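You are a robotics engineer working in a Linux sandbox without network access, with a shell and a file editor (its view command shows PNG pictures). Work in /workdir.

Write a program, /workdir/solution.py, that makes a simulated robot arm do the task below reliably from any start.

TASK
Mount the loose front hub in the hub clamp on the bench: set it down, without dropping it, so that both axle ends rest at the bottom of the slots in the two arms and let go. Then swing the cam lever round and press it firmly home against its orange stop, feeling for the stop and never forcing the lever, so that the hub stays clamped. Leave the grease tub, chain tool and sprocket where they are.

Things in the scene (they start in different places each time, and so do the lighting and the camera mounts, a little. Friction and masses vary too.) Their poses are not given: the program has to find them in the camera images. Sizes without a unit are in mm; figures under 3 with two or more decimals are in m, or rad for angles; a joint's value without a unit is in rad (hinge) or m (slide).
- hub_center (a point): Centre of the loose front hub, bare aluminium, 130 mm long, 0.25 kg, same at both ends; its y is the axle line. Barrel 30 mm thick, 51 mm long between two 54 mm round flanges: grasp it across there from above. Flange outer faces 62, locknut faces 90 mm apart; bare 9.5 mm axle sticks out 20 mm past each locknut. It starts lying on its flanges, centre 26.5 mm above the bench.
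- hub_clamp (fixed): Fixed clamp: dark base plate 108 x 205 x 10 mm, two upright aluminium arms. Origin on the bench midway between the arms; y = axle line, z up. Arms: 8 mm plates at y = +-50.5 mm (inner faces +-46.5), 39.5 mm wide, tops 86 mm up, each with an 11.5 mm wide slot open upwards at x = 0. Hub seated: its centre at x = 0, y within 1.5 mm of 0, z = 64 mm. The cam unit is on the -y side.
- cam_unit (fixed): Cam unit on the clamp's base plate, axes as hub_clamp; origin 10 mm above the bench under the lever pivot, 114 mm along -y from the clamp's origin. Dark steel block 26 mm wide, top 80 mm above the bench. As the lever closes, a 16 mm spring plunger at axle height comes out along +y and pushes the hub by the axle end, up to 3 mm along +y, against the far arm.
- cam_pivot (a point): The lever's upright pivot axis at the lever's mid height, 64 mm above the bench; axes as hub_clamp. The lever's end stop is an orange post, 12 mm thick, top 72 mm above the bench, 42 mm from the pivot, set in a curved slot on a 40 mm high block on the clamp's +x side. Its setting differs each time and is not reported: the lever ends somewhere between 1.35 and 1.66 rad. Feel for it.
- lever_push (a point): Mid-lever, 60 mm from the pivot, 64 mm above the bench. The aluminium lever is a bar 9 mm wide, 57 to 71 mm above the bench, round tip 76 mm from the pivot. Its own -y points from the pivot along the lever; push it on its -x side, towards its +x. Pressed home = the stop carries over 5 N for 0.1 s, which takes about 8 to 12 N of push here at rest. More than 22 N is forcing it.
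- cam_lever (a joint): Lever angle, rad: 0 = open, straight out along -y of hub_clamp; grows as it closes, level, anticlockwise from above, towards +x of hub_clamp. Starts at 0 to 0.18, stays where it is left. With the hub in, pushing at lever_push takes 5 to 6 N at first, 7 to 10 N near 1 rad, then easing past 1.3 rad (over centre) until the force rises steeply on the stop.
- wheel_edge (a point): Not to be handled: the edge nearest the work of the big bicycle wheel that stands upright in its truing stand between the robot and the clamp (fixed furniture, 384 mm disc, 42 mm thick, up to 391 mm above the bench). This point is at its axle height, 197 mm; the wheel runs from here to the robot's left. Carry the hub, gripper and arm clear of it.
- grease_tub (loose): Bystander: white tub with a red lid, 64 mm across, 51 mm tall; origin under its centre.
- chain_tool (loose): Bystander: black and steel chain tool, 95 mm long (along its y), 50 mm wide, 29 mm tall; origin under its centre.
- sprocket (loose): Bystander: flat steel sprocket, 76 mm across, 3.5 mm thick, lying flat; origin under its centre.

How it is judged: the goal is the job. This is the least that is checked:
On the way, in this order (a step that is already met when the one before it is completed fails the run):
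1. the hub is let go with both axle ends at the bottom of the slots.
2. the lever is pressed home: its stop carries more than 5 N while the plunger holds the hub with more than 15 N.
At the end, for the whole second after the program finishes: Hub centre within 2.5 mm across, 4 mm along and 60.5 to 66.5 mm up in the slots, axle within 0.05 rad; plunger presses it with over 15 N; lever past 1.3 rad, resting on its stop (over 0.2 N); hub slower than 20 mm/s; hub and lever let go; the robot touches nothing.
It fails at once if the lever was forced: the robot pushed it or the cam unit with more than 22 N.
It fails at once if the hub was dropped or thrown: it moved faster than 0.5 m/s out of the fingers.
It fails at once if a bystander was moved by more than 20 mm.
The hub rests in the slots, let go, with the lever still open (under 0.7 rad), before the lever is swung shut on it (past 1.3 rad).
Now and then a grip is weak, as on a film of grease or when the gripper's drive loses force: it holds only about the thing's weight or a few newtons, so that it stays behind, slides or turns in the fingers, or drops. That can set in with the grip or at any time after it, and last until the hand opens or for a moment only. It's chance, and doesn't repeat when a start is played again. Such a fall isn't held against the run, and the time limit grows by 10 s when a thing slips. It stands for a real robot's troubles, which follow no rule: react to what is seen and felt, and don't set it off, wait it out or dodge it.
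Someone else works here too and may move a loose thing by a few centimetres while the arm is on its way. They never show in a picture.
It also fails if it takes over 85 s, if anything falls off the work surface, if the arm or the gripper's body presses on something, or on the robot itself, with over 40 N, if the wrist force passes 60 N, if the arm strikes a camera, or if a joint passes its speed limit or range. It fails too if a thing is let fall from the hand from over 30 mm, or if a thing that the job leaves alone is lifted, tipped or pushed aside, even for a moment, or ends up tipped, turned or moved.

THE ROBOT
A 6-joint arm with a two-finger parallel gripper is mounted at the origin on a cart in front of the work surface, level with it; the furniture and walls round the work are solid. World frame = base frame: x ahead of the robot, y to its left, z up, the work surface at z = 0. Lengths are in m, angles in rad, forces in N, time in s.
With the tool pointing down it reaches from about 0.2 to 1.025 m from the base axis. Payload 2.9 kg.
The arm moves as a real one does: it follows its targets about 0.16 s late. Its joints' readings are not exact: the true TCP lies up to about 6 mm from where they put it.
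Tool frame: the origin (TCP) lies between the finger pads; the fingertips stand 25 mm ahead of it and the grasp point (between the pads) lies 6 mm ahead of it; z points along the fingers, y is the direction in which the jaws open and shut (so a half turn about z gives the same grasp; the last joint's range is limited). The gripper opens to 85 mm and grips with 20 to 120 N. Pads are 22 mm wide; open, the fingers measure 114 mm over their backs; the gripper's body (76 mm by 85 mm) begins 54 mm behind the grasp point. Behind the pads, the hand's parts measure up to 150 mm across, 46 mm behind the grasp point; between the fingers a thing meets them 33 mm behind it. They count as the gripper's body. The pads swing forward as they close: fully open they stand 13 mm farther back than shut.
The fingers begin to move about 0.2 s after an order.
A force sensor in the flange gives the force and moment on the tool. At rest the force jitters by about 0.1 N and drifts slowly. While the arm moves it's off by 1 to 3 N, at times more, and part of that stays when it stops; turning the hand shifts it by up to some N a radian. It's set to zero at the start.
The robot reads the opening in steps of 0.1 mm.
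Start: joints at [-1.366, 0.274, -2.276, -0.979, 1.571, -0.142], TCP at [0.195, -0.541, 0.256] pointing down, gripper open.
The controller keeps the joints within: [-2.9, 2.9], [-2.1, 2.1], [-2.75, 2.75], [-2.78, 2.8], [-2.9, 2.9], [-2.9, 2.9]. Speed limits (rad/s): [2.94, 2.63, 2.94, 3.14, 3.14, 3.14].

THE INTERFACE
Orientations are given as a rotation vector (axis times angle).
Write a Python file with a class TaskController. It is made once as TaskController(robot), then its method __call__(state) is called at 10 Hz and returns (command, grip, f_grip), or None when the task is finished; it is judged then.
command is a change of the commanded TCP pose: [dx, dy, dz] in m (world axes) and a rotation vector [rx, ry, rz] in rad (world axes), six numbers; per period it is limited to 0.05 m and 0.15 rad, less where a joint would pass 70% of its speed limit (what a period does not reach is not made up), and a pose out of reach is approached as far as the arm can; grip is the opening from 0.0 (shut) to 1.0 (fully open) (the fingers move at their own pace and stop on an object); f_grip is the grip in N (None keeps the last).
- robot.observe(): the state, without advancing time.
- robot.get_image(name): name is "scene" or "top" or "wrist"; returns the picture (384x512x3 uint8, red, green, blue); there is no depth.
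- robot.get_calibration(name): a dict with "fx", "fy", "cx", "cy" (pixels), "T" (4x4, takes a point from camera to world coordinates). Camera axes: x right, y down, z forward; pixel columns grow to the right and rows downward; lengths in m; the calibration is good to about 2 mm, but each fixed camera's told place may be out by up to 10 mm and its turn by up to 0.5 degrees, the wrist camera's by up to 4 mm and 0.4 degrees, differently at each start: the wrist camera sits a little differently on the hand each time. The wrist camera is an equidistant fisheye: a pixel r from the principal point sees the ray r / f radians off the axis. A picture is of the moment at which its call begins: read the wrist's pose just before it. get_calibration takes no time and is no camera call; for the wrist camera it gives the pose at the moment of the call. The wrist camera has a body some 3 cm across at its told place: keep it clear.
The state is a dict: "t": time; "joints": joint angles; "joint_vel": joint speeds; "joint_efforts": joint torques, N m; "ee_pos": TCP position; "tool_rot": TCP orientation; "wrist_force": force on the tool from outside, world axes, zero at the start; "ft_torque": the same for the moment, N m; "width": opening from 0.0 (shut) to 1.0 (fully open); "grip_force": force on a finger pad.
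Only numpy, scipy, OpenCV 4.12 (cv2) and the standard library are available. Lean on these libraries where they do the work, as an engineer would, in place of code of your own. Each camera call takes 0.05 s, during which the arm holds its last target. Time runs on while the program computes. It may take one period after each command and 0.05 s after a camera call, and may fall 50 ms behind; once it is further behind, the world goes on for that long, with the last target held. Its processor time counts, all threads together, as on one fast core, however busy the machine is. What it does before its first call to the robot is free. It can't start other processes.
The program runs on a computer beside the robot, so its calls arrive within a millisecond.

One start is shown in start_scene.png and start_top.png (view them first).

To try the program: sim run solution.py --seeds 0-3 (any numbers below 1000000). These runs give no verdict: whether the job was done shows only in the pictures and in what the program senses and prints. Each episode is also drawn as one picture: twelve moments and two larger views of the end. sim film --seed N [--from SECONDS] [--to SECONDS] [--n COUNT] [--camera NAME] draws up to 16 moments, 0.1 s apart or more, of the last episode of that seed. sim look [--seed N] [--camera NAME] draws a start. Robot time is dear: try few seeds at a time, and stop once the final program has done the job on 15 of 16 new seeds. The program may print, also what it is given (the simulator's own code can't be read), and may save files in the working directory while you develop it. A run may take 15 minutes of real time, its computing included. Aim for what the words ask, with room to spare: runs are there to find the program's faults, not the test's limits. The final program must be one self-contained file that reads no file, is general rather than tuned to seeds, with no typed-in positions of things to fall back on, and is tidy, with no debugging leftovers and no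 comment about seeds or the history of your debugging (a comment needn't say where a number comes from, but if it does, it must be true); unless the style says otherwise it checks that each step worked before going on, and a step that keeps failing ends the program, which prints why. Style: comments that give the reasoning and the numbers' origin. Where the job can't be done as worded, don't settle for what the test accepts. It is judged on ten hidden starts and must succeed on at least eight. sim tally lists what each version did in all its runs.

View /workdir/start_scene.png

View /workdir/start_top.png

```bash
cd /workdir; ls -la; sim --help; sim run --help; sim look --help; sim film --help; nproc; python3 -c "import cv2,scipy,numpy;print(cv2.__version__,scipy.__version__,numpy.__version__)"; pip list 2>/dev/null
```

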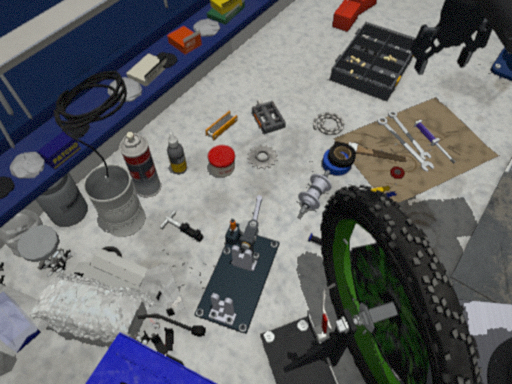

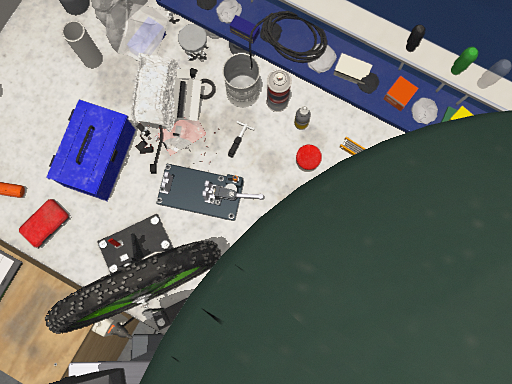

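```text
total 708
drwxr-xr-x  3 agent agent   4096 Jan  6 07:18 .
drwxr-xr-x 23 root  root    4096 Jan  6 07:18 ..
drwxr-xr-x  2 agent agent   4096 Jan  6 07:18 pics
-rw-r--r--  1 agent agent 373935 Jan  1  1970 start_scene.png
-rw-r--r--  1 agent agent 332933 Jan  1  1970 start_top.png
usage: sim [-h] {run,look,film,tally} ...

positional arguments:
  {run,look,film,tally}

options:
  -h, --help            show this help message and exit
usage: sim run [-h] [--seeds SEEDS] [--film] program

positional arguments:
  program

options:
  -h, --help     show this help message and exit
  --seeds SEEDS
  --film
usage: sim look [-h] [--seed SEED] [--camera CAMERA]

options:
  -h, --help       show this help message and exit
  --seed SEED
  --camera CAMERA
usage: sim film [-h] [--seed SEED] [--from START] [--to STOP] [--n N]
                [--camera CAMERA]

options:
  -h, --help       show this help message and exit
  --seed SEED
  --from START
  --to STOP
  --n N
  --camera CAMERA
4
4.12.0 1.16.1 2.3.5
```

```bash
cd /workdir; for s in 0 1 2 3 4 5; do for c in scene top wrist; do sim look --seed $s --camera $c; done; done; ls pics; sim tally
```

```text
picture: /workdir/pics/look_1.png
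picture: /workdir/pics/look_2.png
picture: /workdir/pics/look_3.png
picture: /workdir/pics/look_4.png
picture: /workdir/pics/look_5.png
picture: /workdir/pics/look_6.png
picture: /workdir/pics/look_7.png
picture: /workdir/pics/look_8.png
picture: /workdir/pics/look_9.png
picture: /workdir/pics/look_10.png
picture: /workdir/pics/look_11.png
picture: /workdir/pics/look_12.png
picture: /workdir/pics/look_13.png
picture: /workdir/pics/look_14.png
picture: /workdir/pics/look_15.png
picture: /workdir/pics/look_16.png
picture: /workdir/pics/look_17.png
picture: /workdir/pics/look_18.png
look_1.png
look_10.png
look_11.png
look_12.png
look_13.png
look_14.png
look_15.png
look_16.png
look_17.png
look_18.png
look_2.png
look_3.png
look_4.png
look_5.png
look_6.png
look_7.png
look_8.png
look_9.png
no runs yet
```

```bash
cd /workdir; cat > mont.py <<'E'
import cv2,sys,numpy as np
def mont(ims,n,out,s=1):
    ims=[cv2.resize(i,None,fx=s,fy=s,interpolation=cv2.INTER_CUBIC) if s!=1 else i for i in ims]
    while len(ims)%n: ims.append(ims[0]*0)
    cv2.imwrite(out,np.vstack([np.hstack(ims[i:i+n]) for i in range(0,len(ims),n)]))
if __name__=='__main__':
    mont([cv2.imread(f) for f in sys.argv[4:]],int(sys.argv[2]),sys.argv[1],float(sys.argv[3]))
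E
python3 mont.py a.png 3 1 pics/look_{1..9}.png; python3 mont.py b.png 3 1 pics/look_{10..18}.png
```

View /workdir/a.png

View /workdir/b.png

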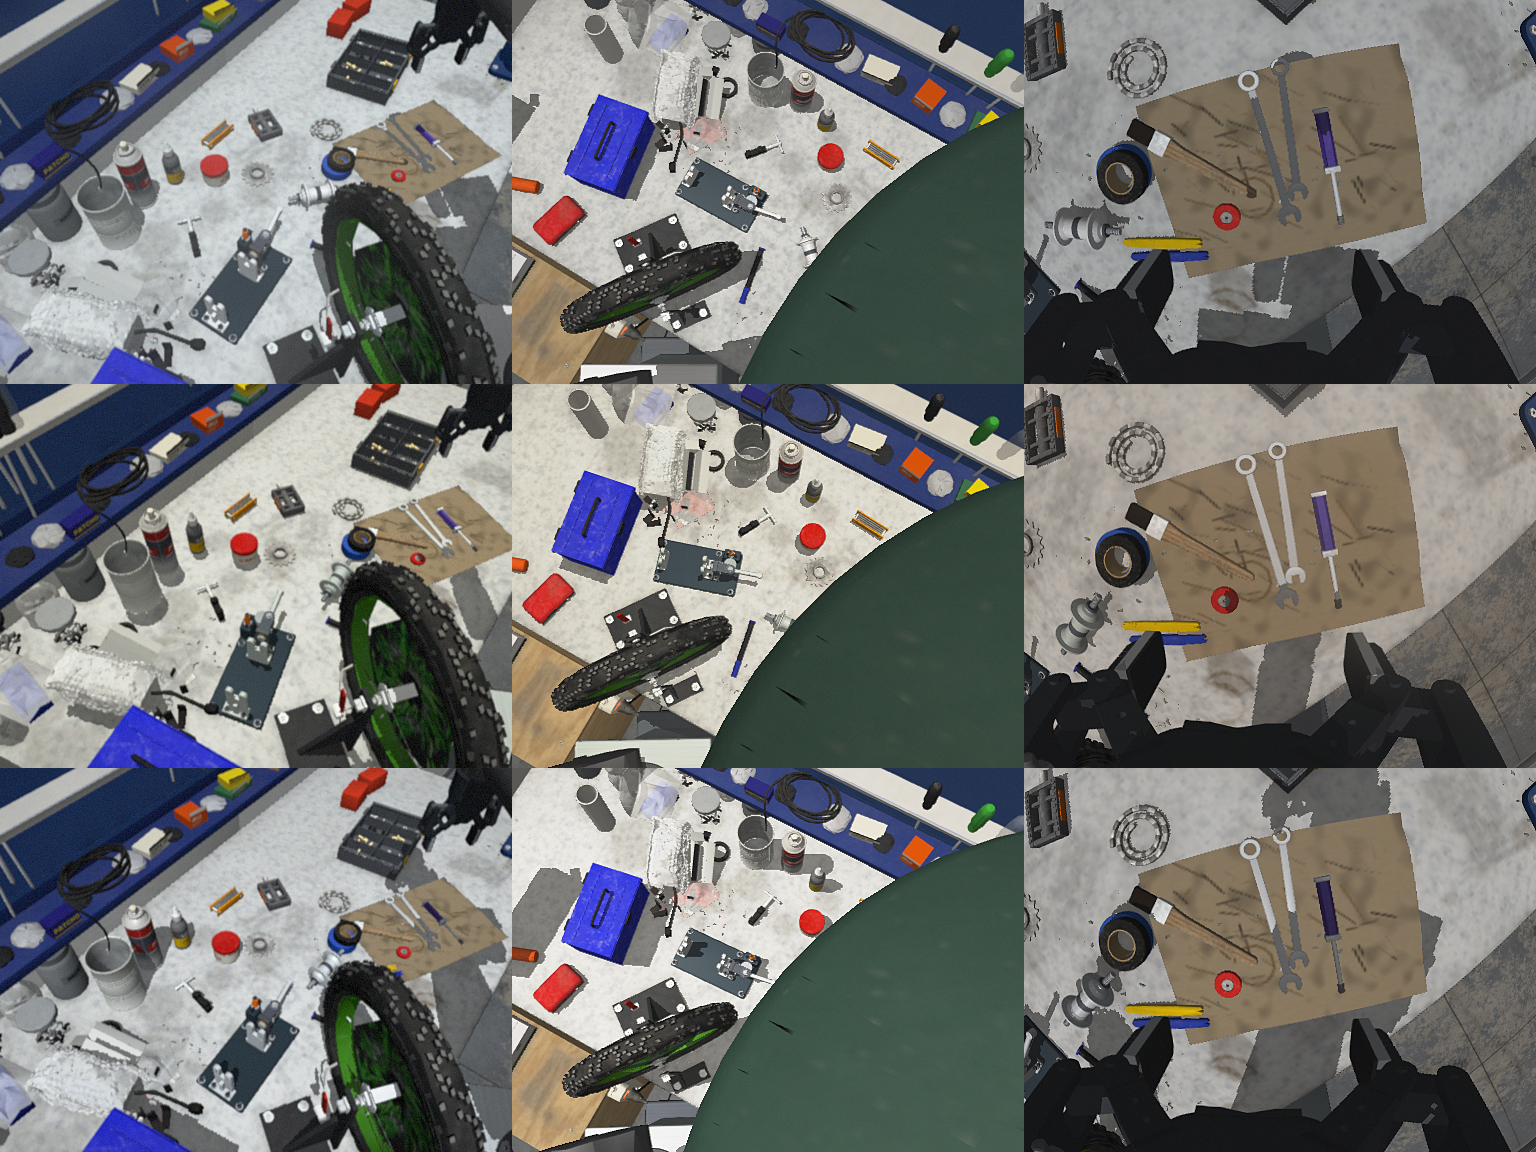

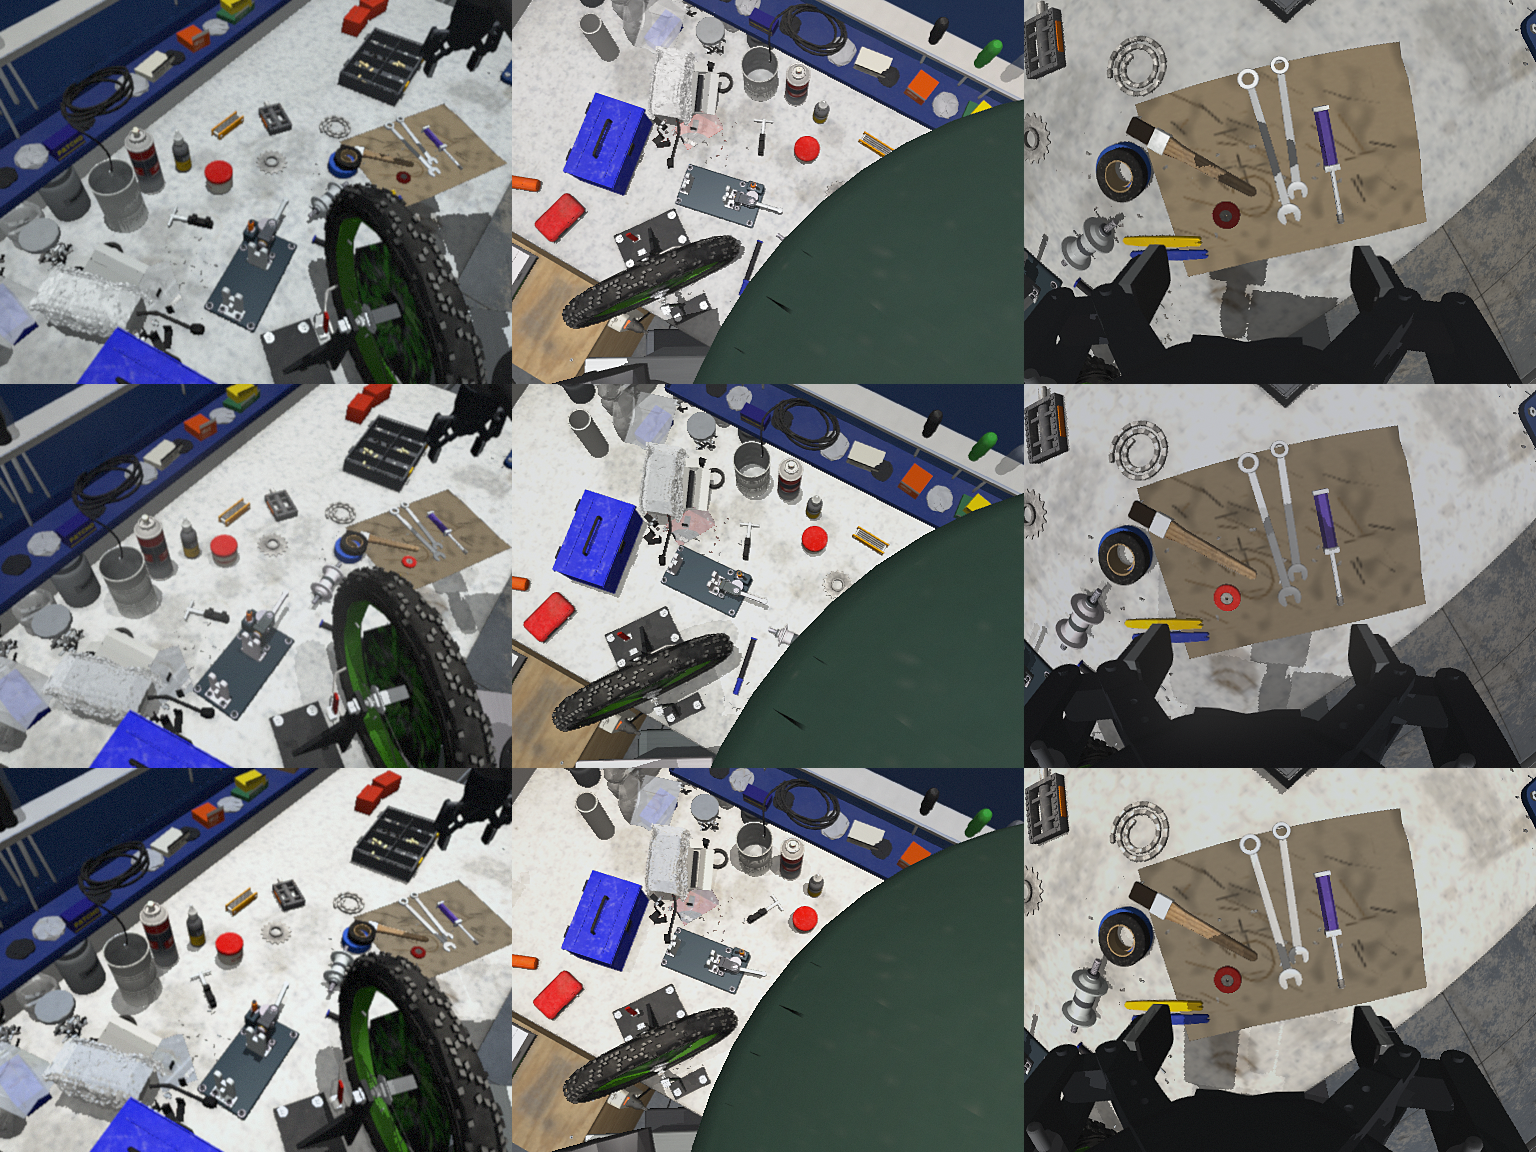

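```bash
cd /workdir; mkdir -p d; cat > p0.py <<'E'
import numpy as np,pickle,time,os
class TaskController:
    def __init__(s,r): s.r=r
    def __call__(s,st):
        np.set_printoptions(precision=4,suppress=True)
        print(st)
        D={'st':st}
        for n in ('scene','top','wrist'):
            c=s.r.get_calibration(n); print(n,c); D[n]=(s.r.get_image(n),c)
        pickle.dump(D,open('/workdir/d/p0_%d.pkl'%len(os.listdir('/workdir/d')),'wb'))
        return None
E
time sim run p0.py --seeds 0; ls d pics
```

```text
seed 0: ran (1.45 s)
  peaks (forces smoothed over 0.04 s; joint_speed as a share of its limit): {'wrist_N': 0.02, 'joint_speed': 0.0}
  printed:
    {'t': 0.0, 'joints': array([-1.3663,  0.2743, -2.2762, -0.9785,  1.5708, -0.1423]), 'joint_vel': array([ 0.0017, -0.001 , -0.0032, -0.0012, -0.003 , -0.0001]), 'joint_efforts': array([  0.0347, -39.5454,  20.236 ,  -8.6295,  -0.0091,   0.019 ]), 'ee_pos': array([ 0.1953, -0.5404,  0.2558]), 'tool_rot': array([-2.5707,  1.8044,  0.0014]), 'wrist_force': array([0., 0., 0.]), 'ft_torque': array([-0.0001, -0.0012,  0.0007]), 'grip_force': 0.0, 'width': 1.0}
    scene {'fx': 442.12736488812544, 'fy': 442.12736488812544, 'cx': 263.52929425840983, 'cy': 189.6962724587794, 'T': array([[-0.9975, -0.0484,  0.0506,  0.4733],
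           [-0.0691,  0.7979, -0.5989,  0.2009],
           [-0.0113, -0.6009, -0.7993,  0.8057],
           [ 0.    ,  0.    ,  0.    ,  1.    ]])}
    top {'fx': 582.5818363413816, 'fy': 582.5818363413816, 'cx': 253.30195050624562, 'cy': 188.40166252263862, 'T': array([[-0.0003, -0.9813,  0.1927,  0.2987],
           [-1.    , -0.0001, -0.0021, -0.2698],
           [ 0.0021, -0.1927, -0.9812,  1.4262],
           [ 0.    ,  0.    ,  0.    ,  1.    ]])}
    wrist {'fx': 321.92160989143457, 'fy': 321.92160989143457, 'cx': 254.08599136258, 'cy': 190.90724586062004, 'T': array([[-0.9399, -0.3272, -0.0974,  0.2118],
           [-0.3414,  0.8997,  0.272 , -0.6135],
           [-0.0014,  0.2889, -0.9573,  0.3736],
           [ 0.    ,  0.    ,  0.    ,  1.    ]])}
1 run
d:
p0_0.pkl

pics:
look_1.png
look_10.png
look_11.png
look_12.png
look_13.png
look_14.png
look_15.png
look_16.png
look_17.png
look_18.png
look_2.png
look_3.png
look_4.png
look_5.png
look_6.png
look_7.png
look_8.png
look_9.png

real	0m2.740s
user	0m0.024s
sys	0m0.005s
```

```bash
cd /workdir; cat > u.py <<'E'
import numpy as np,cv2,pickle
from scipy.spatial.transform import Rotation as R
np.set_printoptions(precision=4,suppress=True,linewidth=160)
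def proj(c,P,fish):
    T=c['T'];q=(P-T[:3,3])@T[:3,:3]
    if fish:
        r=np.hypot(q[...,0],q[...,1])+1e-12;k=np.arctan2(r,q[...,2])/r
    else:k=1/q[...,2]
    return np.stack([c['fx']*q[...,0]*k+c['cx'],c['fy']*q[...,1]*k+c['cy']],-1)
def ortho(im,c,fish,x0,x1,y0,y1,z,res,grid=True):
    xs=np.arange(x1,x0,-res);ys=np.arange(y1,y0,-res)
    X,Y=np.meshgrid(xs,ys,indexing='ij')
    uv=proj(c,np.stack([X,Y,X*0+z],-1),fish).astype('f4')
    o=cv2.remap(im[...,::-1].copy(),uv[...,0],uv[...,1],cv2.INTER_CUBIC)
    if grid:
      for x in np.arange(np.ceil(x0*10)/10,x1,.1):
        r=int((x1-x)/res);cv2.line(o,(0,r),(5000,r),(0,255,255),1);cv2.putText(o,'%.1f'%x,(0,r),0,.5,(0,0,255),2)
      for y in np.arange(np.ceil(y0*10)/10,y1,.1):
        r=int((y1-y)/res);cv2.line(o,(r,0),(r,5000),(0,255,255),1);cv2.putText(o,'%.1f'%y,(r,14),0,.5,(0,0,255),2)
    return o
E
python3 -c "
from u import *
D=pickle.load(open('d/p0_0.pkl','rb'))
cv2.imwrite('a.png',np.hstack([ortho(*D[n],n=='wrist',.1,.95,-.7,.1,0,.0013) for n in ('scene','top','wrist')]))
st=D['st'];Rt=R.from_rotvec(st['tool_rot']).as_matrix();T=D['wrist'][1]['T']
print(Rt);print(Rt.T@T[:3,:3],Rt.T@(T[:3,3]-st['ee_pos']))
"
```

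View /workdir/a.png

```text
[[ 0.3399 -0.9405 -0.0002]
 [-0.9405 -0.3399  0.0012]
 [-0.0012 -0.0002 -1.    ]]
[[ 0.0016 -0.9577 -0.2878]
 [ 1.      0.0019 -0.0007]
 [ 0.0012 -0.2878  0.9577]] [ 0.0742  0.0093 -0.1179]
```

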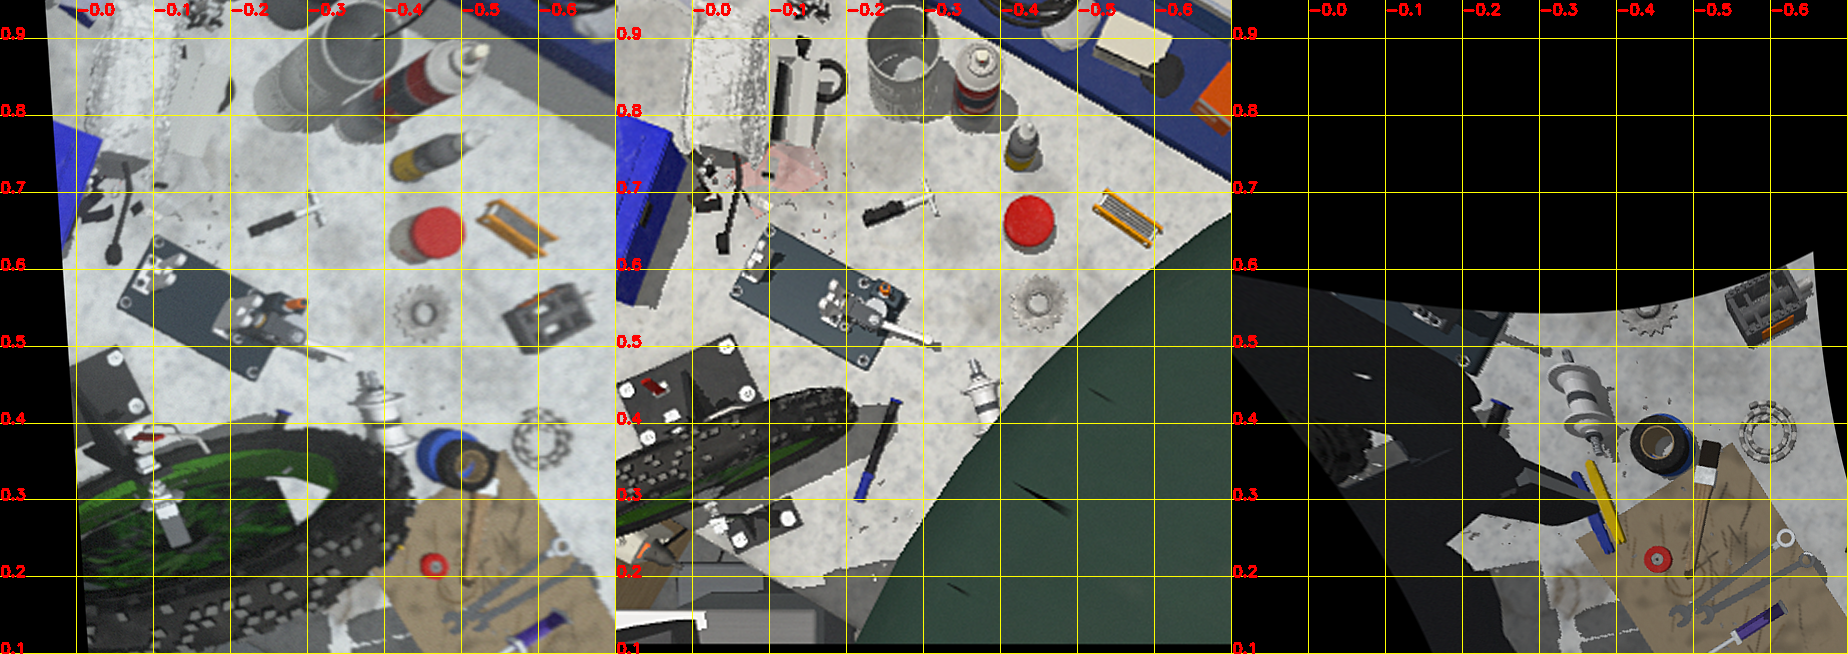

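```bash
cd /workdir; cat > base.txt <<'E'
import numpy as np,pickle,time,os
from scipy.spatial.transform import Rotation as R
np.set_printoptions(precision=4,suppress=True,linewidth=160)
def down(yaw):
    c,s=np.cos(yaw),np.sin(yaw); return R.from_matrix([[c,s,0],[s,-c,0],[0,0,-1]])
class TaskController:
    def __init__(s,r):
        s.r=r;s.g=None;s.grip=1.;s.f=40;s.D=[];s.L=[]
    def __call__(s,st):
        s.st=st
        if s.g is None:
            s.p=st['ee_pos'].copy();s.R=R.from_rotvec(st['tool_rot']);s.g=s.run()
        s.L.append(dict(st,cmd=s.p.copy()))
        try:p,Rn=next(s.g)
        except StopIteration:
            pickle.dump((s.D,s.L),open('/workdir/d/r_%d.pkl'%len(os.listdir('/workdir/d')),'wb'));return None
        c=np.r_[p-s.p,(Rn*s.R.inv()).as_rotvec()];s.p=np.array(p,float);s.R=Rn
        return c,s.grip,s.f
    def wait(s,n):
        for i in range(n):yield s.p,s.R
    def move(s,p,yaw,v=.2,w=.9):
        p0,R0=s.p.copy(),s.R;p=np.array(p);rv=(down(np.radians(yaw))*R0.inv()).as_rotvec()
        n=int(max(np.linalg.norm(p-p0)/v,np.linalg.norm(rv)/w)*15)+2
        for i in range(1,n+1):
            u=i/n;u=u*u*(3-2*u);yield p0+u*(p-p0),R.from_rotvec(rv*u)*R0
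    def snap(s,names=('wrist',)):
        yield from s.wait(5)
        for n in names:
            st=s.r.observe();c=s.r.get_calibration(n);s.D.append((n,s.r.get_image(n),c,st))
        print(len(s.D)-1,'%.1f'%st['t'],st['ee_pos'],(st['ee_pos']-s.p)*1e3,st['joints'],st['wrist_force'])
E
cat base.txt > p1.py; cat >> p1.py <<'E'
    def run(s):
        yield from s.snap(('scene','top','wrist'))
        for p,y in [((.41,-.40,.22),-70),((.41,-.39,.12),-70),((.41,-.39,.12),-10),((.56,-.36,.2),-60),((.58,-.2,.2),-110),((.575,-.13,.2),-110),((.575,-.13,.13),-110),((.575,-.13,.13),-20),((.575,-.13,.13),70),((.56,-.22,.15),70),((.56,-.25,.15),-20)]:
            yield from s.move(p,y);yield from s.snap()
        yield from s.snap(('scene','top'))
E
sim run p1.py --seeds 0; ls d pics
```

```text
seed 0: stopped at 10.27 s: the arm or the gripper's body pressed on something with over 40 N (arm wrist1 on wheel_stand_c3) (10.27 s)
  peaks (forces smoothed over 0.04 s; joint_speed as a share of its limit): {'wrist_N': 2.06, 'joint_speed': 0.32}
  printed:
    2 0.6 [ 0.1953 -0.5404  0.2558] [-0.0015  0.0039 -0.0032] [-1.3663  0.2743 -2.2762 -0.9785  1.5708 -0.1423] [-0.0251 -0.1719  0.05  ]
    3 3.2 [ 0.4099 -0.4005  0.2205] [-0.1312 -0.4813  0.5228] [-0.9166  0.3615 -2.3154 -1.1072  1.5708  0.3058] [-0.0316 -0.0756 -0.1179]
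    4 4.7 [ 0.4104 -0.3905  0.1204] [ 0.3679 -0.4815  0.3617] [-0.905   0.6499 -2.3755 -1.4558  1.5708  0.3167] [-0.43    0.079  -0.0052]
    5 7.2 [ 0.4101 -0.3902  0.1202] [ 0.1299 -0.181   0.2141] [-0.905   0.6499 -2.3763 -1.4561  1.5708 -0.7305] [-9.5873 -2.9348 -0.2294]
    6 9.3 [ 0.5596 -0.3601  0.1999] [-0.4178 -0.1172 -0.107 ] [-0.6946  0.5305 -2.0727 -1.0325  1.5708  0.3523] [-2.1335  0.1651 -0.1319]
seed 0 drawn, picture: /workdir/pics/film_2_0.png
1 run
d:
p0_0.pkl

pics:
film_2_0.png
look_1.png
look_10.png
look_11.png
look_12.png
look_13.png
look_14.png
look_15.png
look_16.png
look_17.png
look_18.png
look_2.png
look_3.png
look_4.png
look_5.png
look_6.png
look_7.png
look_8.png
look_9.png
```

View /workdir/pics/film_2_0.png

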